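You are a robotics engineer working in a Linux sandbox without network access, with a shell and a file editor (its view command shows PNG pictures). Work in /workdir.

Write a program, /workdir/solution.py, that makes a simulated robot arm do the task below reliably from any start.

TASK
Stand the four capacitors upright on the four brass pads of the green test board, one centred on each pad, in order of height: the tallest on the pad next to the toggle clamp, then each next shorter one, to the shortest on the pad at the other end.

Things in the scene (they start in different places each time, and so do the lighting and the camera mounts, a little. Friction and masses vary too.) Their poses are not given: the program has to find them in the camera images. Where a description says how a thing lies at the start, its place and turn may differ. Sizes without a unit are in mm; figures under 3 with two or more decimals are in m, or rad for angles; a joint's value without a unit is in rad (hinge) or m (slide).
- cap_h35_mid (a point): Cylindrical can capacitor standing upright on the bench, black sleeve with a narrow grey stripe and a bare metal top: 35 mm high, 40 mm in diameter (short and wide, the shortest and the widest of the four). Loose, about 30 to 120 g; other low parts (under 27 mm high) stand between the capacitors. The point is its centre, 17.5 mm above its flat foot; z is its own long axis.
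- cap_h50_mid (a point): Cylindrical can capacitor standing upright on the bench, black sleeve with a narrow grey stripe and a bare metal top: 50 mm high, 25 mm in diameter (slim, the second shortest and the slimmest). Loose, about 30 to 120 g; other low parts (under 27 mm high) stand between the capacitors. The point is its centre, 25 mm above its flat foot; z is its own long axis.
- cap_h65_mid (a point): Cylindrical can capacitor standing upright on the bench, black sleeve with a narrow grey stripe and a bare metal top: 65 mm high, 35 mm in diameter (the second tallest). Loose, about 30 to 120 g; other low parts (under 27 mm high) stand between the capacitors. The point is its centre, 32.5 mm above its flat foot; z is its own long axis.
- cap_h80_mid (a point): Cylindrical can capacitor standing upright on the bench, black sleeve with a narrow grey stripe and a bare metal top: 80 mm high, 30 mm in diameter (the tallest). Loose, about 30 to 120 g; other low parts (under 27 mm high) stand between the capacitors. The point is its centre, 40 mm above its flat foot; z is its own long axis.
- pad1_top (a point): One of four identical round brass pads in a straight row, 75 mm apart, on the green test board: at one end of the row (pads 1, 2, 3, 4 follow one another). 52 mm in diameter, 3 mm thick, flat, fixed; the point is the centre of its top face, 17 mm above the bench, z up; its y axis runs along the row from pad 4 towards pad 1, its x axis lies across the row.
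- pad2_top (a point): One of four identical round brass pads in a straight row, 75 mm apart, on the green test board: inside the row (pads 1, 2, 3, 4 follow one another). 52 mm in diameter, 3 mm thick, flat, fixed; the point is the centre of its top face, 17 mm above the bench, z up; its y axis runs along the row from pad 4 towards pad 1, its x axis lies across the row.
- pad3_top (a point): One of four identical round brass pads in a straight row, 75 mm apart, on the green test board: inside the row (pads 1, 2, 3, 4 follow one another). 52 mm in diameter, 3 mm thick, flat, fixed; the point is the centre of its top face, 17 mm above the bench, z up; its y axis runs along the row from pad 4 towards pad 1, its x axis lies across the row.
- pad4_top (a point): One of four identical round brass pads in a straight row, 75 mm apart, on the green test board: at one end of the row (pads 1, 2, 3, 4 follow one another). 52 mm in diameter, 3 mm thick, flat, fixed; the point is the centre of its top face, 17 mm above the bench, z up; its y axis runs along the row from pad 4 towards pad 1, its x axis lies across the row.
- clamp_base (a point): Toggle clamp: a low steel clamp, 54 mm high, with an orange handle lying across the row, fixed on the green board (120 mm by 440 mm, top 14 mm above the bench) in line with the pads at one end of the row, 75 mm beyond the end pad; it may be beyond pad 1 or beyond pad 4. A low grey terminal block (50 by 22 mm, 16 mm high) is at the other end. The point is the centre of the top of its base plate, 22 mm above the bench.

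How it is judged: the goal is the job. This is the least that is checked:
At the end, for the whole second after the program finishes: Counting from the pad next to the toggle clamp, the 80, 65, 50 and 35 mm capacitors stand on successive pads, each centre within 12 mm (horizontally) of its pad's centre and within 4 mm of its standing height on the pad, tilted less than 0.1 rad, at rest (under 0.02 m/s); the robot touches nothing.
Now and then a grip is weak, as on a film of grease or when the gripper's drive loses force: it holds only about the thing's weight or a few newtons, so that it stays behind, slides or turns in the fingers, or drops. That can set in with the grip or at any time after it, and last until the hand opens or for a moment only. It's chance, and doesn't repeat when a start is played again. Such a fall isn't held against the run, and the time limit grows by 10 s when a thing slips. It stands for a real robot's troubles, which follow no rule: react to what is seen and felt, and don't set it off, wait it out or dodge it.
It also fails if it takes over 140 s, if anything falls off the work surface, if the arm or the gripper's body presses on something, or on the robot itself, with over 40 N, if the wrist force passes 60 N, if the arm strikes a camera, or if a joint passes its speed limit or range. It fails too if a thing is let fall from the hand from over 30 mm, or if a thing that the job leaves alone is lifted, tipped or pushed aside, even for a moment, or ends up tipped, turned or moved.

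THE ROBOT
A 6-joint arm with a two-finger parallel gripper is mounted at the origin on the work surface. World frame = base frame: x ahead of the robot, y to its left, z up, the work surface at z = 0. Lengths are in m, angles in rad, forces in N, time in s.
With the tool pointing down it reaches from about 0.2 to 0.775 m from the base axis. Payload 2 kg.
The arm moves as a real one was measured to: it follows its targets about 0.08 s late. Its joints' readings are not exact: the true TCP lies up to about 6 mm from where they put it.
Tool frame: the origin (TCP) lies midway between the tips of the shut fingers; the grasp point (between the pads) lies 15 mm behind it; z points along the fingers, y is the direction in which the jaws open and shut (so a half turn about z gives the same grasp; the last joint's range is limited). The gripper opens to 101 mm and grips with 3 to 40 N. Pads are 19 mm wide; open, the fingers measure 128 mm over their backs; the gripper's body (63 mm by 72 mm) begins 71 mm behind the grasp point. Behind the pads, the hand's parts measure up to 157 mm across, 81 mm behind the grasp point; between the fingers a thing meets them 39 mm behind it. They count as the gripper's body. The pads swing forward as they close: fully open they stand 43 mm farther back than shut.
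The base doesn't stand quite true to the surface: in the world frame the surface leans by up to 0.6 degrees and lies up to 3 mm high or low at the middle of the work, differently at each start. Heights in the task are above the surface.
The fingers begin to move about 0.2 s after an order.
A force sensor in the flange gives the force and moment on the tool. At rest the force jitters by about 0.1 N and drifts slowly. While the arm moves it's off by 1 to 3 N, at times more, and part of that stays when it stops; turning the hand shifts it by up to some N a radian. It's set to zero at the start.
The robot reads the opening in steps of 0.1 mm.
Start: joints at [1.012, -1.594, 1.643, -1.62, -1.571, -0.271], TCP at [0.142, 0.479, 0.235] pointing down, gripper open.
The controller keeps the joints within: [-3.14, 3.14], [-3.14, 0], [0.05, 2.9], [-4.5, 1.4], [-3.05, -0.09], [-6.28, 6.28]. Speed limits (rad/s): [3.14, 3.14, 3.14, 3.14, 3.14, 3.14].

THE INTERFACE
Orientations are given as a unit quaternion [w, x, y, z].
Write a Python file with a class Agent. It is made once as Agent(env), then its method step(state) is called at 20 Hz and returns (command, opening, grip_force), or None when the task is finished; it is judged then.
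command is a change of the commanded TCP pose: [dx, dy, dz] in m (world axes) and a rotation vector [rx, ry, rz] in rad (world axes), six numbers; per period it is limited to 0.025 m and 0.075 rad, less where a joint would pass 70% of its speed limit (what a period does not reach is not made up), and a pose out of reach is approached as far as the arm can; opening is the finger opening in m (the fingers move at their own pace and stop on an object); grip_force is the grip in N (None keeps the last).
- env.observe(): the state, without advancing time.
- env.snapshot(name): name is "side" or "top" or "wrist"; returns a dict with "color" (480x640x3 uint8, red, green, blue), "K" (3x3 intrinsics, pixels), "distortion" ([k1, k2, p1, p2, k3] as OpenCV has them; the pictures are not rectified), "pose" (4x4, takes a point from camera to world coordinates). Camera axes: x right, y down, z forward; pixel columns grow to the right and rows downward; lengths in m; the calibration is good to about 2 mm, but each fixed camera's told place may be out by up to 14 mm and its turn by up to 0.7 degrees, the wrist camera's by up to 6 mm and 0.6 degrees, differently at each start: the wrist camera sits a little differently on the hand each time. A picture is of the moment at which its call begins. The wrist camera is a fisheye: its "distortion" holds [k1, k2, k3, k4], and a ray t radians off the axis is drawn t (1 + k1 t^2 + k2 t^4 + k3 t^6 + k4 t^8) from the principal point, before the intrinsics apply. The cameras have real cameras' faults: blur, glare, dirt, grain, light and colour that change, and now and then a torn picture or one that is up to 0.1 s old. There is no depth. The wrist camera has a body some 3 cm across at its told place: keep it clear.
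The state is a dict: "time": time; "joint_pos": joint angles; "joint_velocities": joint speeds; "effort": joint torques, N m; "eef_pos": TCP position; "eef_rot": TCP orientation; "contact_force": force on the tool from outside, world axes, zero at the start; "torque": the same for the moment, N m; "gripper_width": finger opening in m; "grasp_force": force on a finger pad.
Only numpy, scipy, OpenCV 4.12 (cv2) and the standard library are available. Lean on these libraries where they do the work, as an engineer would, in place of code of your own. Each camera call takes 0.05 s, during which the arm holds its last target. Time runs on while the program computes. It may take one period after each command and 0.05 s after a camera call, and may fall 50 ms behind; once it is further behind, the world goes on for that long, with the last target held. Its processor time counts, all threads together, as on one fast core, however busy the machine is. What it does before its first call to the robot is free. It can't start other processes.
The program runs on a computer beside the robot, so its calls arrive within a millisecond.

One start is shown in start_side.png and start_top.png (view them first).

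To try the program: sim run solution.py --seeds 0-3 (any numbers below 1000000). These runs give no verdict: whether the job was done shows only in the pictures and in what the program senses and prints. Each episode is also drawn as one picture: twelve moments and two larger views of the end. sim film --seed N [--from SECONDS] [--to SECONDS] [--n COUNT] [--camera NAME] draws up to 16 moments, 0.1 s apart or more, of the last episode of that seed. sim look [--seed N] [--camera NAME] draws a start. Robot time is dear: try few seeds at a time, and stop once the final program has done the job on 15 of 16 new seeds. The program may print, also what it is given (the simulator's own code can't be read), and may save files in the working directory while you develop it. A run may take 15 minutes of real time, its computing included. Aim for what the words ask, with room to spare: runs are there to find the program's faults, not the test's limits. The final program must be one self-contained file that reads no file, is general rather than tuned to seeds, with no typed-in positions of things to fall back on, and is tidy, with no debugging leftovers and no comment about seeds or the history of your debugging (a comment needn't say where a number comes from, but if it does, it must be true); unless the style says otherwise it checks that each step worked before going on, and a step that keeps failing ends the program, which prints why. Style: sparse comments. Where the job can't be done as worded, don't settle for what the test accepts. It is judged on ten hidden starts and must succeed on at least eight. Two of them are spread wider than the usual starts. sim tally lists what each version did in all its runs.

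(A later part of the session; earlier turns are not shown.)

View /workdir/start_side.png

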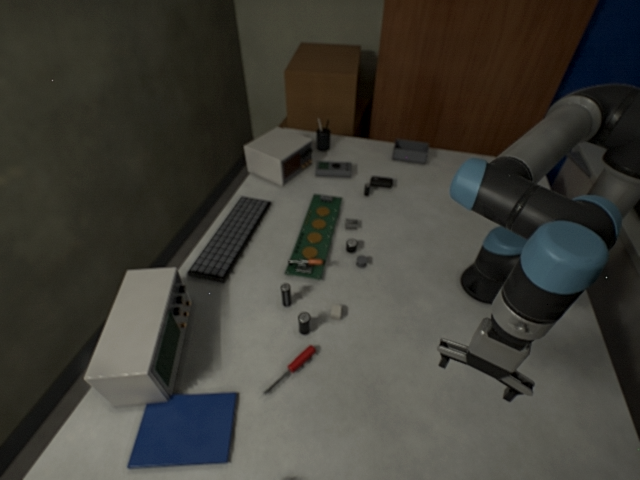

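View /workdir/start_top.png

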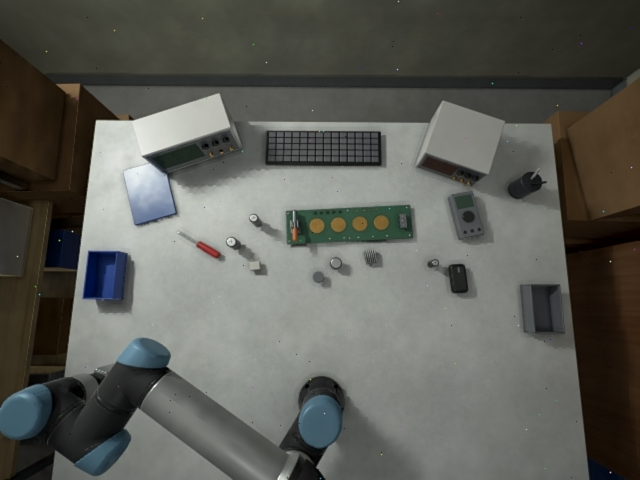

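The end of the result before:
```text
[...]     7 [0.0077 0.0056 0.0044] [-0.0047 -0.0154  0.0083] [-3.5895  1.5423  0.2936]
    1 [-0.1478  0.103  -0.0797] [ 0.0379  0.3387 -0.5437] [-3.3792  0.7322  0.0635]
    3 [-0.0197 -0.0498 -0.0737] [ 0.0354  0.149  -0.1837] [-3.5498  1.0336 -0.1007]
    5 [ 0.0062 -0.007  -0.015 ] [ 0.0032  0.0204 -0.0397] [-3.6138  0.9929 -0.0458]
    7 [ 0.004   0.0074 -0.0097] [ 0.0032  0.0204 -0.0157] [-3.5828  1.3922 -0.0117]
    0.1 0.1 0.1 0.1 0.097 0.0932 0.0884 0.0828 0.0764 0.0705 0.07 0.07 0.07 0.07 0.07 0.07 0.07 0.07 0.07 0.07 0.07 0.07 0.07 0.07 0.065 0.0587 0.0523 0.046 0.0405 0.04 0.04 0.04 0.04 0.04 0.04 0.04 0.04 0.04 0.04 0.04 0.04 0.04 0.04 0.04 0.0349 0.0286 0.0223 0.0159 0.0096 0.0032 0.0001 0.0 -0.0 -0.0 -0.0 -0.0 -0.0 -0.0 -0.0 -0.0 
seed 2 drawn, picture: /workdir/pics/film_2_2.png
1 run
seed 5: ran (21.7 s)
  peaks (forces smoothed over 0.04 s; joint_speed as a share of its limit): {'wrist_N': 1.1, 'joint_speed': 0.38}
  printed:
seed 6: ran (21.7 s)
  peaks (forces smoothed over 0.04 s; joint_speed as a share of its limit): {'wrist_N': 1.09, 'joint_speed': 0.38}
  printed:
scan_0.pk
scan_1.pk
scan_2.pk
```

```bash
cd /workdir; python3 -c "
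import cv2,numpy as np,pickle
for k in range(3):
  D=pickle.load(open(f'data/scan_{k}.pk','rb'))
  I=[d['color'][...,::-1] for d in D[6:24:2]+D[24:]]
  cv2.imwrite(f'm{k}.png',np.vstack([np.hstack(I[i:i+3]) for i in (0,3,6,9)]))
"
```

View /workdir/m0.png

View /workdir/m1.png

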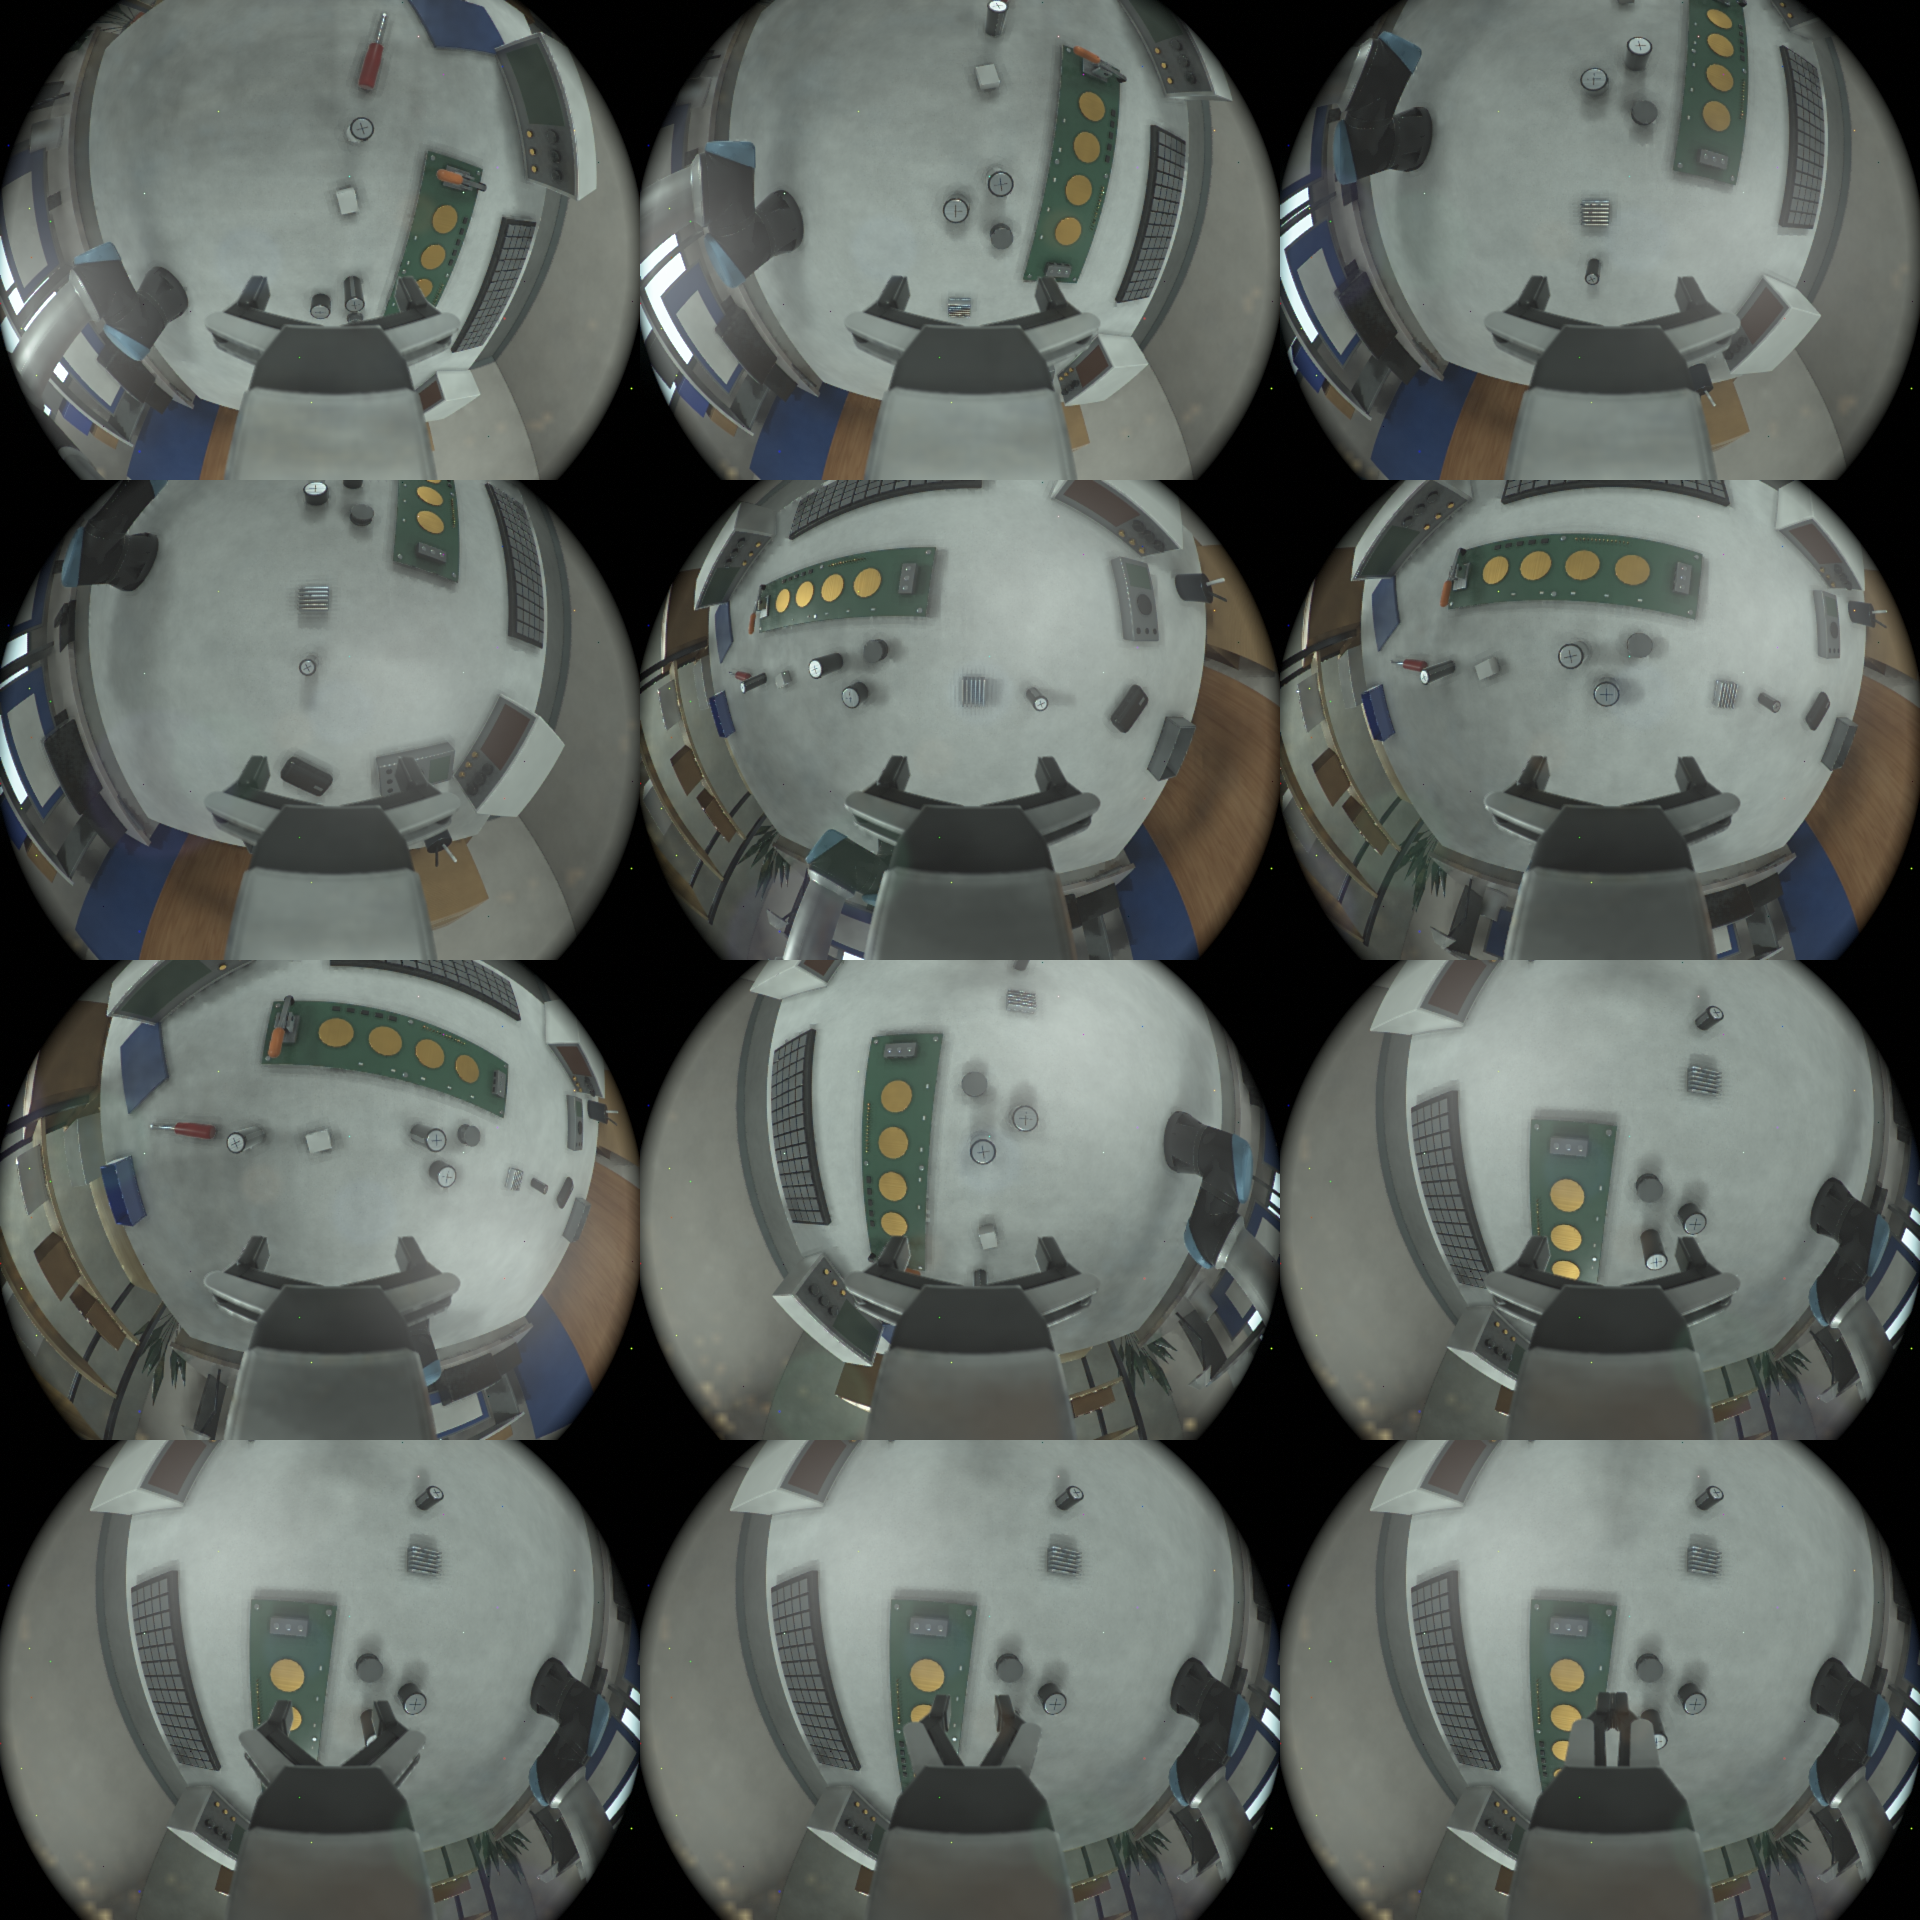

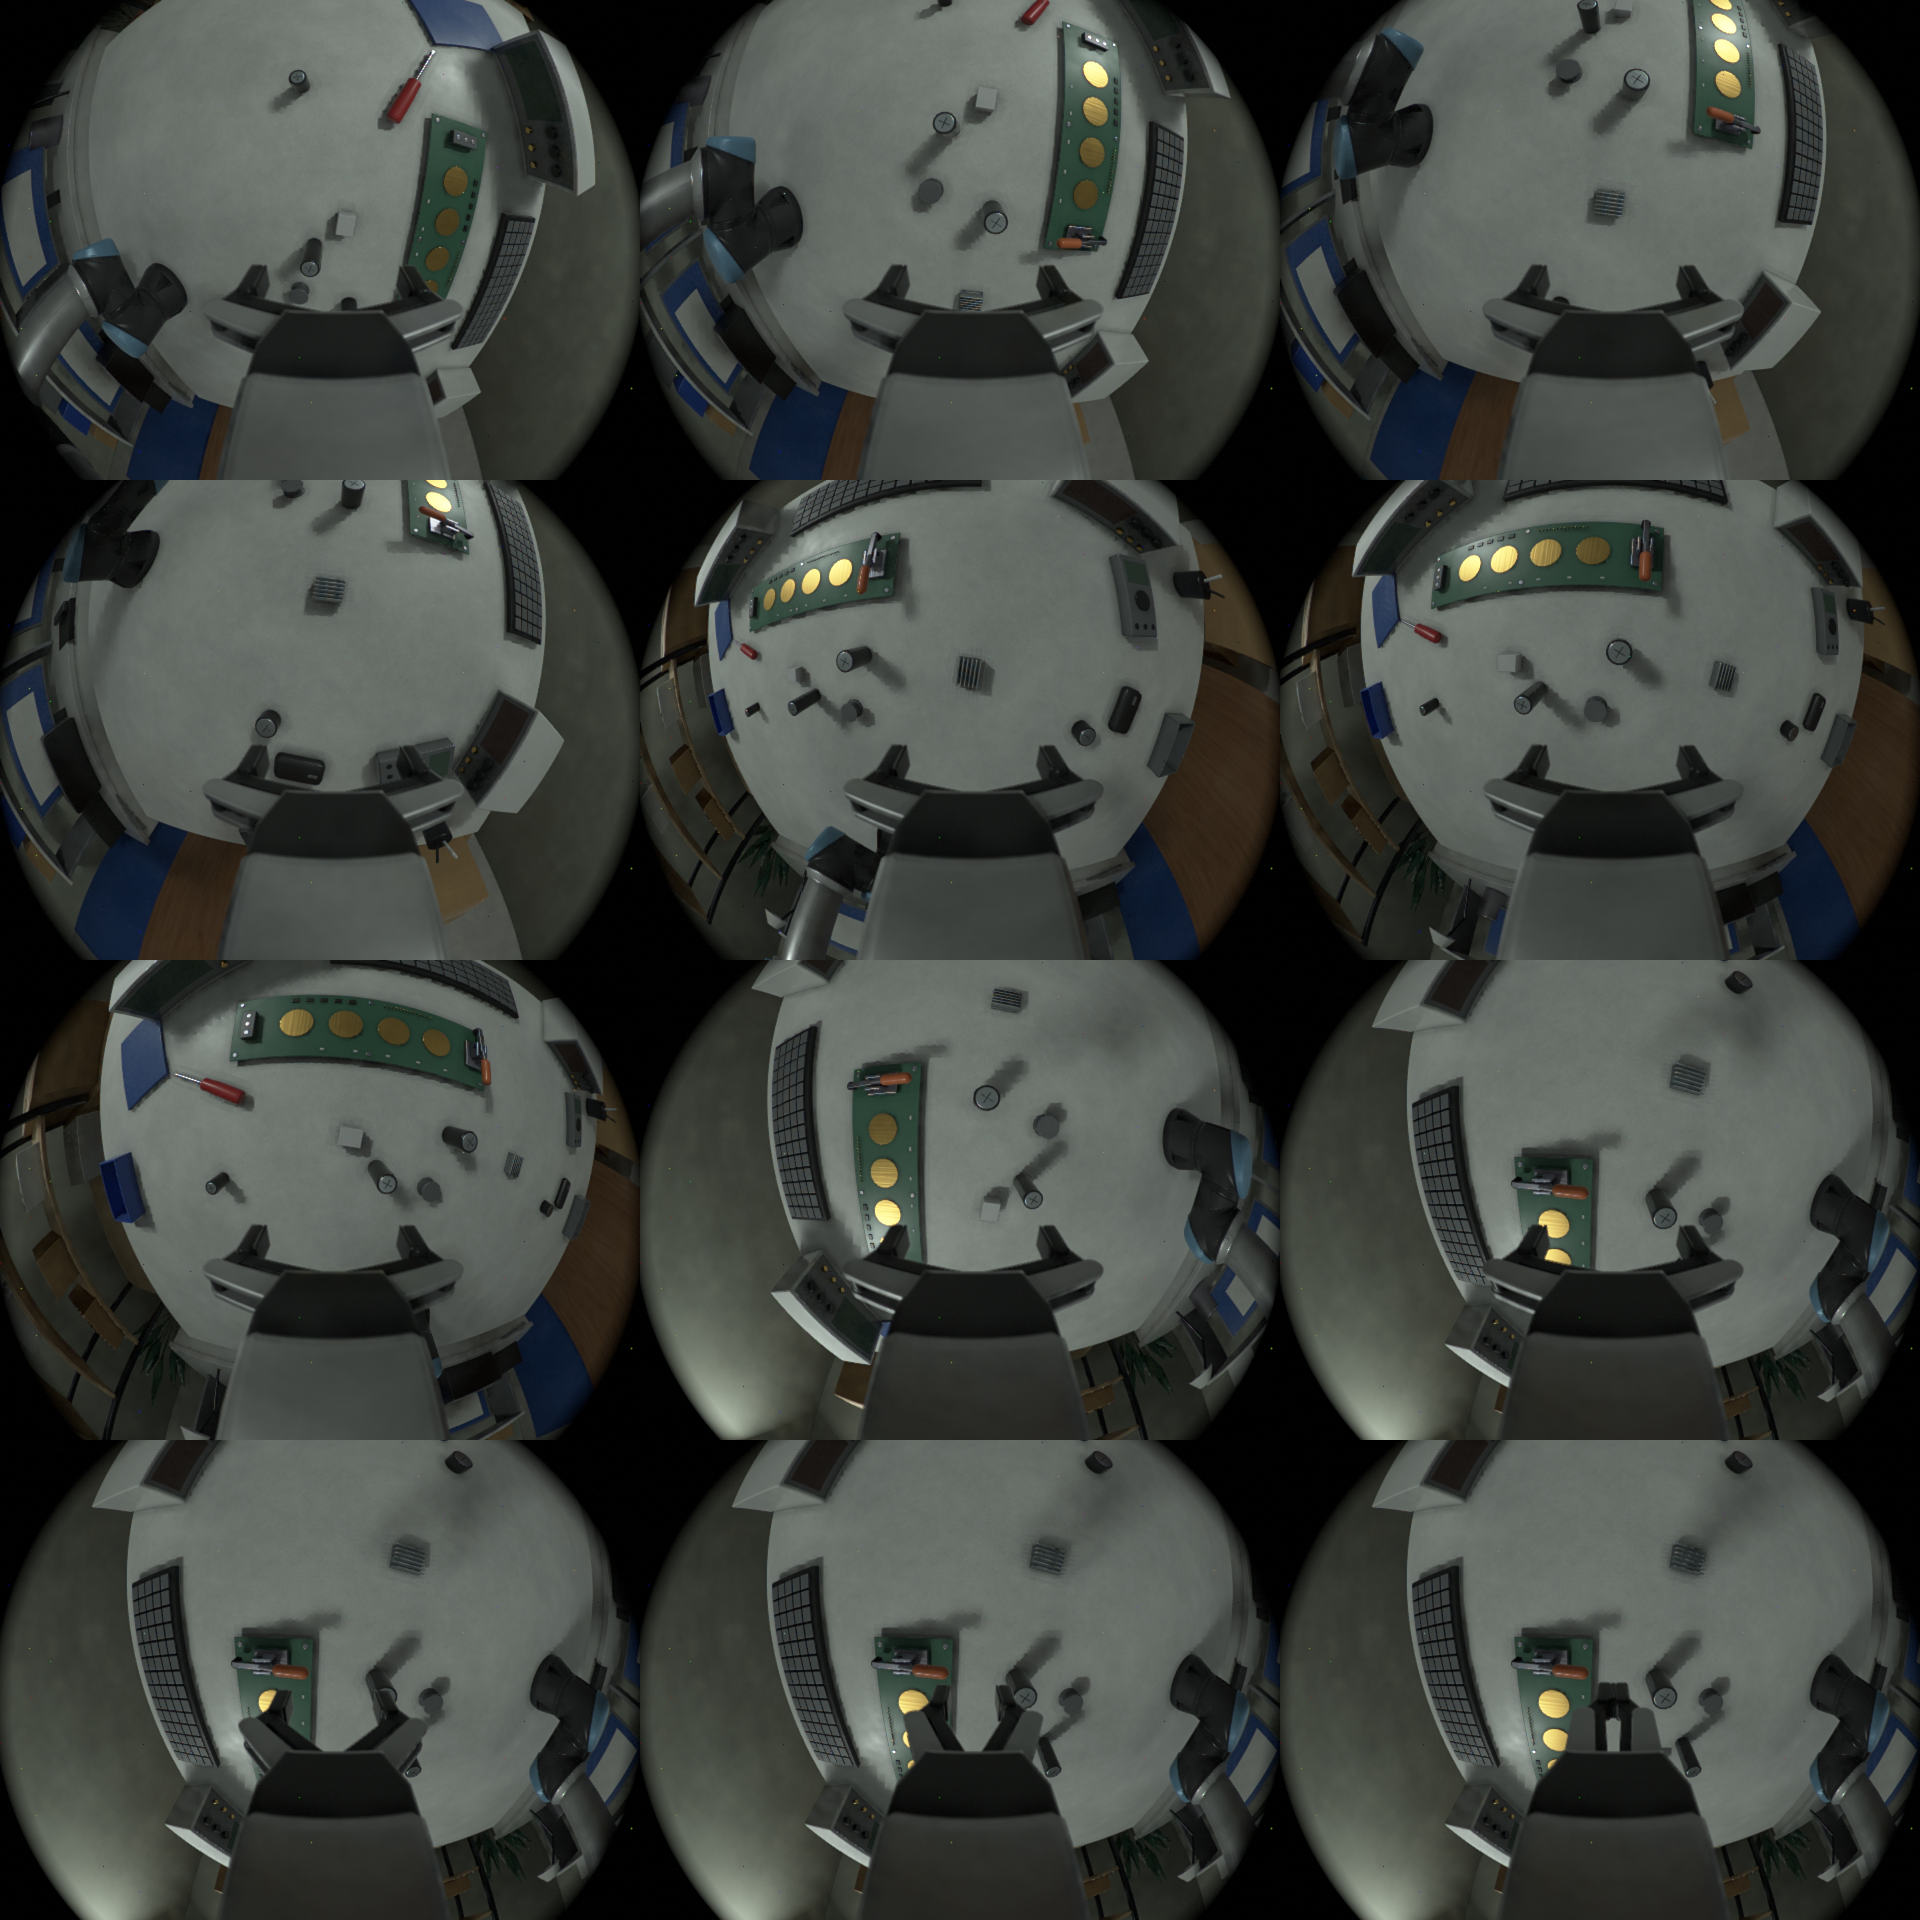

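```bash
cd /workdir; python3 -c "
import cv2,numpy as np,pickle
from scipy.spatial.transform import Rotation as R
np.set_printoptions(precision=4,suppress=True)
rows=[]
for k in range(3):
  D=pickle.load(open(f'data/scan_{k}.pk','rb'))
  for i in (6,12,20):
    d=D[i];q=d['st']['eef_rot'];T=np.eye(4);T[:3,:3]=R.from_quat([*q[1:],q[0]]).as_matrix();T[:3,3]=d['st']['eef_pos']
    X=np.linalg.inv(T)@d['pose'];print(k,X[:3,3],R.from_matrix(X[:3,:3]).as_rotvec(),d['K'][[0,1,0,1],[0,1,2,2]],d['distortion'])
  rows.append(np.hstack([cv2.resize(D[i]['color'][90:250,220:440,::-1],None,fx=4,fy=4,interpolation=cv2.INTER_CUBIC) for i in (8,16)]))
cv2.imwrite('m.png',np.vstack(rows))
"
```

View /workdir/m.png

```text
0 [ 0.0933  0.0026 -0.1741] [-0.3296 -0.3298  1.5464] [213.91 214.28 331.88 240.61] [-0.0184 -0.0068  0.0014 -0.0001]
0 [ 0.0933  0.0026 -0.1741] [-0.3296 -0.3298  1.5464] [213.91 214.28 331.88 240.61] [-0.0184 -0.0068  0.0014 -0.0001]
0 [ 0.0933  0.0026 -0.1741] [-0.3296 -0.3298  1.5464] [213.91 214.28 331.88 240.61] [-0.0184 -0.0068  0.0014 -0.0001]
1 [ 0.0933  0.0026 -0.1741] [-0.3296 -0.3298  1.5464] [213.91 214.28 331.88 240.61] [-0.0184 -0.0068  0.0014 -0.0001]
1 [ 0.0933  0.0026 -0.1741] [-0.3296 -0.3298  1.5464] [213.91 214.28 331.88 240.61] [-0.0184 -0.0068  0.0014 -0.0001]
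1 [ 0.0933  0.0026 -0.1741] [-0.3296 -0.3298  1.5464] [213.91 214.28 331.88 240.61] [-0.0184 -0.0068  0.0014 -0.0001]
2 [ 0.0933  0.0026 -0.1741] [-0.3296 -0.3298  1.5464] [213.91 214.28 331.88 240.61] [-0.0184 -0.0068  0.0014 -0.0001]
2 [ 0.0933  0.0026 -0.1741] [-0.3296 -0.3298  1.5464] [213.91 214.28 331.88 240.61] [-0.0184 -0.0068  0.0014 -0.0001]
2 [ 0.0933  0.0026 -0.1741] [-0.3296 -0.3298  1.5464] [213.91 214.28 331.88 240.61] [-0.0184 -0.0068  0.0014 -0.0001]
```

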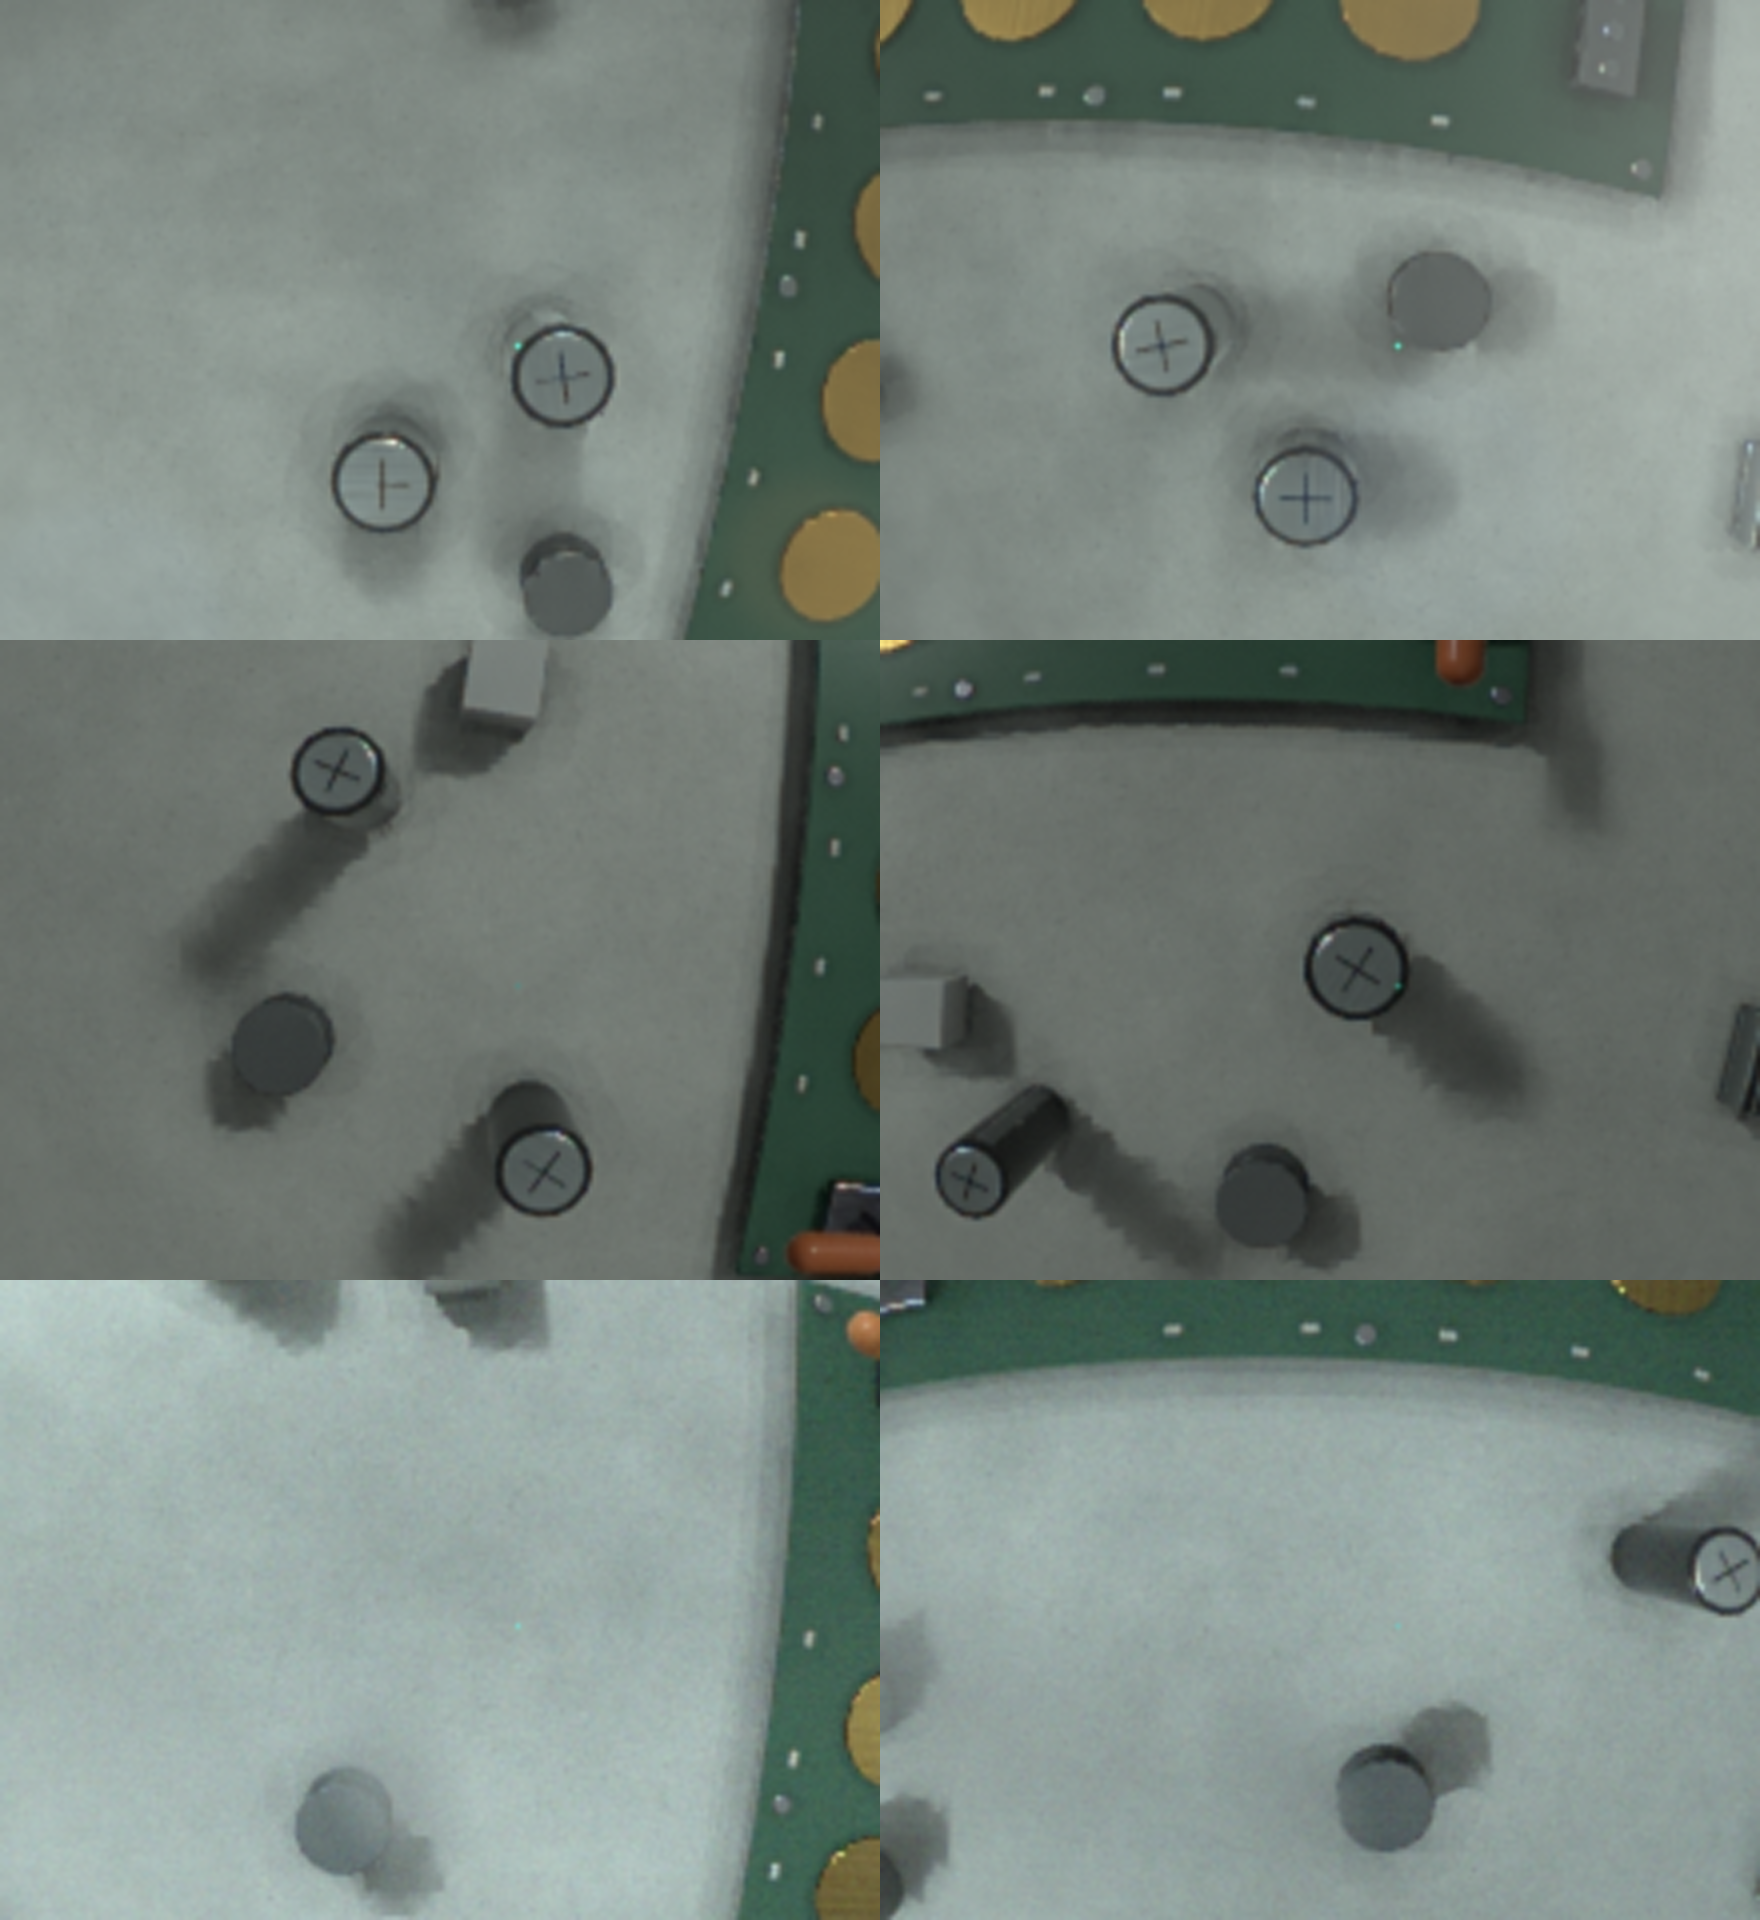

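```bash
cd /workdir; cat > vis.py <<'E'
from collections import namedtuple

import cv2
import numpy as np
from scipy.ndimage import map_coordinates
from scipy.optimize import least_squares
from scipy.spatial.transform import Rotation

cv2.setNumThreads(1)

Can = namedtuple("Can", "name height radius")
CANS = [Can("80 mm", 0.080, 0.0150), Can("65 mm", 0.065, 0.0175),
        Can("50 mm", 0.050, 0.0125), Can("35 mm", 0.035, 0.0200)]
RIM = 0.002
PAD_RADIUS, PAD_PITCH, PAD_TOP, BOARD_TOP = 0.026, 0.075, 0.017, 0.014
UP = np.array([0.0, 0.0, 1.0])


class Failure(Exception):
    pass


def heading(angle):
    return np.array([np.cos(angle), np.sin(angle), 0.0])


def rigid(rotation, position):
    pose = np.eye(4)
    pose[:3, :3], pose[:3, 3] = rotation.as_matrix(), position
    return pose


def apply(pose, points):
    return points @ pose[:3, :3].T + pose[:3, 3]


class Grid:
    """A raster on a horizontal plane: columns run along x, rows along y."""

    def __init__(self, low, high, step):
        self.low, self.step = np.array(low, float), step
        self.size = tuple(int(n) for n in (np.array(high) - self.low) / step + 1)
        self.x, self.y = np.meshgrid(*[np.float32(o + step * np.arange(n)) for o, n in zip(self.low, self.size)])

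    def point(self, col_row):
        return self.low + self.step * np.asarray(col_row, float)

    def cell(self, xy):
        return (np.asarray(xy)[..., :2] - self.low) / self.step

    def peak(self, score):
        _, best, _, where = cv2.minMaxLoc(score)
        return self.point(where), best

    def distance(self, xy):
        return np.hypot(self.x - xy[0], self.y - xy[1])

    def read(self, image, points):
        cells = self.cell(points)
        return map_coordinates(image, [cells[..., 1], cells[..., 0]], order=1, mode="nearest")


class View:
    """A wrist picture. `mount` is the shared, estimated correction of the told camera pose."""

    def __init__(self, shot, hand, mount):
        self.K, self.D = np.array(shot["K"], float), np.array(shot["distortion"], float)[:4]
        self.told, self.hand, self.mount = np.array(shot["pose"], float), hand, mount
        self.colour = np.log(shot["color"].astype(np.float32) + 8)
        self.grey = self.colour.mean(2)
        self.red = np.ascontiguousarray(self.colour[..., 0])
        outline = [(x, y, z) for x, w, z in ((0.02, 0.07, -0.035), (0.025, 0.09, -0.09), (0.04, 0.05, -0.2))
                   for x in (-x, x) for y in (-w, w)]
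        outline = self.project(apply(hand, np.array(outline)))
        self.clear = np.ones(self.grey.shape, np.float32)
        cv2.fillConvexPoly(self.clear, cv2.convexHull(np.int32(outline)), 0)

    @property
    def pose(self):
        return self.told @ rigid(Rotation.from_rotvec(self.mount[3:]), self.mount[:3])

    def project(self, points):
        pose = self.pose
        local = (points.reshape(-1, 3) - pose[:3, 3]) @ pose[:3, :3]
        flat = local[:, :2] / np.maximum(local[:, 2:], 1e-3)
        return cv2.fisheye.distortPoints(flat[None], self.K, self.D).reshape(*points.shape[:-1], 2)

    def read(self, image, points):
        pixels = self.project(points)
        return map_coordinates(image, [pixels[..., 1], pixels[..., 0]], order=1, mode="nearest")

    def slant(self, point):
        ray = self.pose[:3, 3] - point
        return np.arctan2(np.hypot(*ray[:2]), ray[2])

    def rectify(self, image, grid, z, max_slant=1.0):
        """The image as it would lie on the plane at height z, and where that is seen well."""
        pose = self.pose
        origin = np.append(grid.low, z) - pose[:3, 3]
        to_ray = pose[:3, :3].T @ np.column_stack([(grid.step, 0, 0), (0, grid.step, 0), origin])
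        maps = cv2.fisheye.initUndistortRectifyMap(self.K, self.D, np.eye(3), np.linalg.inv(to_ray),
                                                   grid.size, cv2.CV_32FC1)
        seen = cv2.remap(self.clear, *maps, cv2.INTER_NEAREST) > 0
        seen &= grid.distance(pose[:2, 3]) < np.tan(max_slant) * (pose[2, 3] - z)
        return cv2.remap(image, *maps, cv2.INTER_LINEAR, borderMode=cv2.BORDER_REPLICATE), seen


def fit_disc(view, image, centre, radius, reach, axes=np.eye(3)[:2]):
    """Fit a bright disc to its outline; gives its centre, radius and the share of the outline found."""
    angles = np.linspace(0, 2 * np.pi, 48, endpoint=False)
    spokes = np.column_stack([np.cos(angles), np.sin(angles)])
    centre, fitted, share = np.array(centre, float), radius, 0.0
    for span in (reach, 0.002):
        radii = fitted + np.linspace(-span, span, 41)
        samples = centre + (spokes @ axes)[:, None] * radii[:, None]
        half = 0.0006 * (spokes @ axes)[:, None]
        drop = view.read(image, samples - half) - view.read(image, samples + half)
        drop = cv2.GaussianBlur(drop, (7, 1), 0)
        strong = drop.max(1) > 0.04
        if strong.sum() < 12:
            return centre, fitted, 0.0
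        edge = spokes[strong] * radii[drop.argmax(1)][strong, None]
        fit = least_squares(lambda p: 1000 * np.linalg.norm(edge - p[:2], axis=1) - 1000 * p[2],
                            [0, 0, fitted], loss="cauchy", f_scale=0.4, x_scale=0.001)
        centre, fitted = centre + fit.x[:2] @ axes, fit.x[2]
        share = np.sum(np.abs(fit.fun) < 0.7) / len(angles)
    return centre, fitted, share


def rim_response(flat, radius, step):
    """How much each cell looks like the middle of a metal disc in a dark rim."""
    margin = int((radius + 0.004) / step) + 2
    padded = cv2.copyMakeBorder(flat, *[margin] * 4, cv2.BORDER_REPLICATE)
    rows, cols = flat.shape

    def shifted(r, angle):
        col, row = np.rint(margin + r / step * heading(angle)[:2]).astype(int)
        return padded[row:row + rows, col:col + cols]

    inner, outer = np.zeros_like(flat), np.zeros_like(flat)
    angles = np.linspace(0, 2 * np.pi, 16, endpoint=False)
    for angle in angles:
        rim = shifted(radius - RIM / 2, angle)
        inner += np.clip(shifted(radius - RIM - 0.002, angle) - rim, -0.3, 0.2)
        outer += np.clip(shifted(radius + 0.002, angle) - rim, -0.3, 0.2)
    return np.minimum(inner, 2 * outer) / (0.2 * len(angles))


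def rim_votes(views, grid, can, base):
    """The mean rim response over the views, for a can standing at height `base`."""
    total, count = np.zeros(grid.x.shape, np.float32), np.zeros(grid.x.shape, np.float32)
    for view in views:
        flat, seen = view.rectify(view.grey, grid, base + can.height, 0.9)
        response = cv2.dilate(rim_response(flat, can.radius, grid.step), np.ones((5, 5)))
        total += np.maximum(response, 0) * seen
        count += seen
    return total / np.maximum(count + 0.5, 2.5)


def pad_blobs(view, grid):
    """Centres of round, pad-sized patches of brass."""
    flat, seen = view.rectify(view.colour, grid, PAD_TOP, 0.95)
    flat = cv2.GaussianBlur(flat, (0, 0), 1)
    flat -= np.median(flat[seen], axis=0)
    brass = (flat[..., 0] - flat[..., 2] > 0.25) & (flat[..., 0] - flat[..., 1] > -0.1) & seen
    brass = cv2.morphologyEx(np.uint8(brass), cv2.MORPH_OPEN, np.ones((3, 3)))
    found = []
    for contour in cv2.findContours(brass, cv2.RETR_EXTERNAL, cv2.CHAIN_APPROX_NONE)[0]:
        middle, radius = cv2.minEnclosingCircle(contour)
        if abs(radius * grid.step - PAD_RADIUS) < 0.005 and cv2.contourArea(contour) > 0.7 * np.pi * radius ** 2:
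            found.append(grid.point(middle))
    return found


def row_of_pads(middle, angle):
    return middle[:2] + np.outer(PAD_PITCH * (1.5 - np.arange(4)), heading(angle)[:2])


def find_row(views, grid):
    """Middle and direction of the row of pads."""
    blobs = np.array([b for view in views for b in pad_blobs(view, grid)]).reshape(-1, 2)
    best, row = 0, None
    for a in blobs:
        for b in blobs:
            if abs(np.linalg.norm(a - b) - 3 * PAD_PITCH) < 0.02:
                guess = (a + b) / 2, np.arctan2(*(a - b)[::-1])
                gaps = np.linalg.norm(row_of_pads(*guess)[:, None] - blobs, axis=2)
                support = np.exp(-(gaps / 0.012) ** 2).sum(1)
                if support.min() > 0.2 and support.sum() > best:
                    best, row = support.sum(), guess
    return row
E
cat > t1.py <<'E'
from vis import *
import pickle,time,sys
np.set_printoptions(precision=2,suppress=True,linewidth=150)
def load(k,idx=range(6,24,2)):
    D=pickle.load(open(f'data/scan_{k}.pk','rb')); m=np.zeros(6); V=[]
    for i in idx:
        d=D[i];q=d['st']['eef_rot']
        V.append(View(d,rigid(Rotation.from_quat(q,scalar_first=True),d['st']['eef_pos']),m))
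    return V,m
G=Grid((.2,-.6),(.8,.6),.002); F=Grid((.22,-.56),(.72,.56),.00125)
for k in range(3):
    V,m=load(k); t=time.process_time()
    mid,ang=find_row(V,G); print(k,mid,ang,time.process_time()-t)
    obs=[]
    for v in V:
        for i,p in enumerate(row_of_pads(mid,ang)):
            P=np.append(p,PAD_TOP)
            if v.slant(P)>.9 or v.read(v.clear,P[None])[0]<1: continue
            c,r,s=fit_disc(v,v.red,P,PAD_RADIUS,.016)
            if s>.7: obs.append((v,i,v.project(c)))
            else: print('bad',i,r,s)
    def res(p,caps=()):
        m[:]=p[:6]; pads=row_of_pads(p[6:8],p[8])
        pts=np.vstack([np.c_[pads,[PAD_TOP]*4]]+[[*p[12+2*j:14+2*j],c.height] for j,c in enumerate(caps)])
        pts[:,2]+=p[9]+(pts[:,:2]-mid)@p[10:12]
        return np.r_[np.concatenate([v.project(pts[i])-px for v,i,px in obs])/.5,p[:3]/.004,p[3:6]/.007,p[9]/.004,p[10:12]/.008]
    f=least_squares(res,np.r_[np.zeros(6),mid,ang,0,0,0],loss='soft_l1',x_scale=.001); res(f.x)
    print(len(obs),f.x*1000,np.std(f.fun[:-9])*.5,time.process_time()-t)
    ims=[];xy=[]
    for j,c in enumerate(CANS):
        s=rim_votes(V,F,c,f.x[9]); p,b=F.peak(s); s2=s*(F.distance(p)>.02); print(c.name,p*1000,b,F.peak(np.float32(s2)),time.process_time()-t)
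        ims.append(s);xy+=list(p)
        for v in V:
            P=np.append(p,c.height+f.x[9])
            if v.slant(P)>.9 or v.read(v.clear,P[None])[0]<1: continue
            cc,r,sh=fit_disc(v,v.grey,P,c.radius-RIM,.004); print('   ',(cc-P)*1000,round((c.radius-r)*1000,2),round(sh,2),round(v.slant(P),2))
            if sh>.6: obs.append((v,4+j,v.project(cc)))
    f=least_squares(res,np.r_[f.x,xy],args=(CANS,),loss='soft_l1',x_scale=.001); res(f.x,CANS)
    print(len(obs),f.x*1000,np.std(f.fun[:-9])*.5,time.process_time()-t)
    print('tcp px',V[0].project(apply(V[0].hand,np.array([[.0095,0,0],[0,0,0],[-.0095,0,0]]))))
    cv2.imwrite(f'm{k}.png',np.hstack(ims)*255)
E
OMP_NUM_THREADS=1 python3 t1.py
```

```text
0 [0.63 0.08] 1.4485649013995299 0.09081487999999999
bad 0 0.02665772758655257 0.6875
26 [  -1.51   -3.29   -0.13    5.27   -7.14    3.98  632.53   81.79 1437.46    0.94    0.41    3.2 ] 0.19820148493532389 0.231662478
80 mm [482.5 327.5] 0.6162880659103394 (array([0.49, 0.05]), 0.42571157217025757) 0.40597647200000003
    [ 3.02 -0.6   0.  ] 2.74 1.0 0.17
    [3.74 0.24 0.  ] 2.61 0.75 0.73
    [2.55 0.33 0.  ] 2.77 1.0 0.47
65 mm [485.    53.75] 0.853370726108551 (array([0.43, 0.01]), 0.3397294282913208) 0.6003209710000001
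    [1.51 1.25 0.  ] 2.87 1.0 0.19
    [1.89 0.85 0.  ] 2.87 0.94 0.53
    [0. 0. 0.] 2.0 0.0 0.84
    [ 2.28 -0.18  0.  ] 3.22 0.85 0.75
    [1.59 1.29 0.  ] 2.94 1.0 0.22
    [1.09 1.4  0.  ] 3.04 0.92 0.49
    [1.7  2.22 0.  ] 2.93 1.0 0.19
50 mm [ 412.5 -302.5] 0.6038623452186584 (array([0.67, 0.26]), 0.2803594172000885) 0.8025817260000001
    [2.61 0.95 0.  ] 3.31 1.0 0.21
    [2.63 1.27 0.  ] 3.3 0.96 0.46
    [2.46 2.42 0.  ] 3.8 0.69 0.83
    [0. 0. 0.] 2.0 0.0 0.83
    [2.26 1.97 0.  ] 3.25 0.94 0.69
35 mm [423.75   8.75] 0.792291522026062 (array([0.48, 0.38]), 0.21853430569171906) 0.993974414
    [0.55 1.57 0.  ] 3.05 0.98 0.29
    [0.86 0.97 0.  ] 2.82 1.0 0.36
    [1.41 0.51 0.  ] 2.95 0.9 0.71
    [ 1.81 -0.48  0.  ] 3.03 0.92 0.64
    [0.88 1.34 0.  ] 2.97 0.98 0.29
    [0.42 2.09 0.  ] 3.18 0.98 0.6
    [0.58 1.92 0.  ] 2.94 0.98 0.24
46 [  -1.32   -3.81   -0.4     3.83   -7.54    2.59  632.51   82.07 1438.13    0.77    2.3     3.77  485.44  327.33  486.66   55.19  414.58 -301.88
  424.41   10.13] 0.2090379719981086 1.152509016
tcp px [[332.17 251.73]
 [332.23 260.89]
 [332.29 269.62]]
1 [0.66 0.14] 1.4884463134654387 0.08970203900000007
bad 1 0.026966364522730983 0.4583333333333333
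bad 3 0.026705884651302542 0.5
bad 1 0.02621676948167248 0.6666666666666666
21 [  -2.15    4.26    1.23    2.22   -4.64    4.41  654.    141.2  1496.84   -0.11    0.4     7.31] 0.21699764025292315 0.22044260000000016
80 mm [415. 125.] 0.839394211769104 (array([ 0.48, -0.01]), 0.46142080426216125) 0.37484516800000023
    [1.53 1.66 0.  ] 3.01 0.98 0.19
    [2.48 0.14 0.  ] 2.86 0.75 0.73
    [1.62 1.5  0.  ] 2.99 0.98 0.53
    [0.51 2.13 0.  ] 3.04 0.96 0.43
    [1.46 2.49 0.  ] 3.0 1.0 0.49
65 mm [480. -10.] 0.8456560373306274 (array([ 0.35, -0.39]), 0.6286805868148804) 0.5474295110000003
    [1.88 2.17 0.  ] 3.08 1.0 0.35
    [2.29 0.92 0.  ] 2.93 1.0 0.36
    [ 2.87 -0.32  0.  ] 2.89 0.62 0.73
    [2.63 0.07 0.  ] 3.09 0.94 0.6
    [1.98 1.64 0.  ] 2.95 0.98 0.11
    [1.24 2.65 0.  ] 3.21 0.94 0.65
    [1.76 2.6  0.  ] 2.86 0.96 0.1
50 mm [401.25 398.75] 0.7087006568908691 (array([0.64, 0.32]), 0.3184777796268463) 0.7269050790000002
    [2.09 2.84 0.  ] 2.94 0.96 0.39
    [0. 0. 0.] 2.0 0.0 0.82
    [1.76 3.12 0.  ] 3.12 0.98 0.65
35 mm [ 336.25 -410.  ] 0.28392475843429565 (array([0.66, 0.32]), 0.2311420738697052) 0.8884906040000002
    [ 1.55 -0.09  0.  ] 3.31 0.9 0.54
    [1.76 0.72 0.  ] 3.4 0.79 0.72
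37 [  -2.28    4.1     1.12    2.3    -4.11    2.22  653.94  141.85 1498.38   -0.18    2.7     7.83  416.15  127.    482.04   -8.18  403.1   401.18
  335.9  -412.78] 0.21775514463043938 1.006341614
tcp px [[332.49 242.66]
 [332.53 252.1 ]
 [332.56 261.14]]
2 [ 0.64 -0.02] 1.5322657751648823 0.09030618999999973
bad 0 0.02406582264149032 0.4166666666666667
bad 1 0.02648304466567796 0.6041666666666666
bad 0 0.026418738999642224 0.6666666666666666
bad 3 0.027049718979953098 0.5625
25 [  -3.05   -1.21    3.69    3.39   -1.49   13.57  638.1   -17.42 1523.22    4.36   -0.09   -1.22] 0.226203527447244 0.23923657399999998
80 mm [ 503.75 -127.5 ] 0.9184542894363403 (array([ 0.51, -0.36]), 0.6628339886665344) 0.3918011720000001
    [2.46 1.56 0.  ] 2.8 1.0 0.22
    [2.83 1.27 0.  ] 2.9 0.98 0.5
    [2.77 1.47 0.  ] 2.85 1.0 0.28
    [2.11 0.59 0.  ] 2.89 1.0 0.46
    [1.79 0.96 0.  ] 2.81 1.0 0.48
    [2.21 2.35 0.  ] 2.74 1.0 0.22
65 mm [ 510.   -371.25] 0.8000000715255737 (array([0.37, 0.23]), 0.2920232117176056) 0.5619588119999999
    [2.76 2.23 0.  ] 2.87 1.0 0.45
    [2.36 1.29 0.  ] 2.82 0.98 0.57
    [1.94 2.84 0.  ] 4.48 0.29 0.79
50 mm [507.5  348.75] 0.6602689623832703 (array([0.65, 0.16]), 0.2876323461532593) 0.7281683599999997
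    [1.26 3.19 0.  ] 2.91 1.0 0.27
    [1.29 1.7  0.  ] 3.07 0.75 0.74
    [2.11 0.57 0.  ] 3.49 0.6 0.88
    [1.47 3.47 0.  ] 3.1 1.0 0.48
35 mm [370.   218.75] 0.6805651783943176 (array([ 0.63, -0.21]), 0.2672387659549713) 0.899279752
    [-2.68  2.71  0.  ] 2.91 0.98 0.35
    [-2.09  2.69  0.  ] 2.77 1.0 0.46
    [0. 0. 0.] 2.0 0.0 0.84
    [-1.68  2.45  0.  ] 2.58 0.92 0.71
    [-2.78  2.9   0.  ] 2.88 0.98 0.45
41 [  -3.02   -1.16    3.71    3.56   -1.21   12.17  638.1   -17.14 1522.55    4.32   -2.21   -4.31  506.1  -126.01  512.51 -368.43  508.84  352.35
  367.37  221.45] 0.23373586856774173 1.022048737
tcp px [[332.8  248.86]
 [332.91 258.29]
 [333.02 267.28]]
[ WARN:0@1.549] global loadsave.cpp:1063 imwrite_ Unsupported depth image for selected encoder is fallbacked to CV_8U.
```

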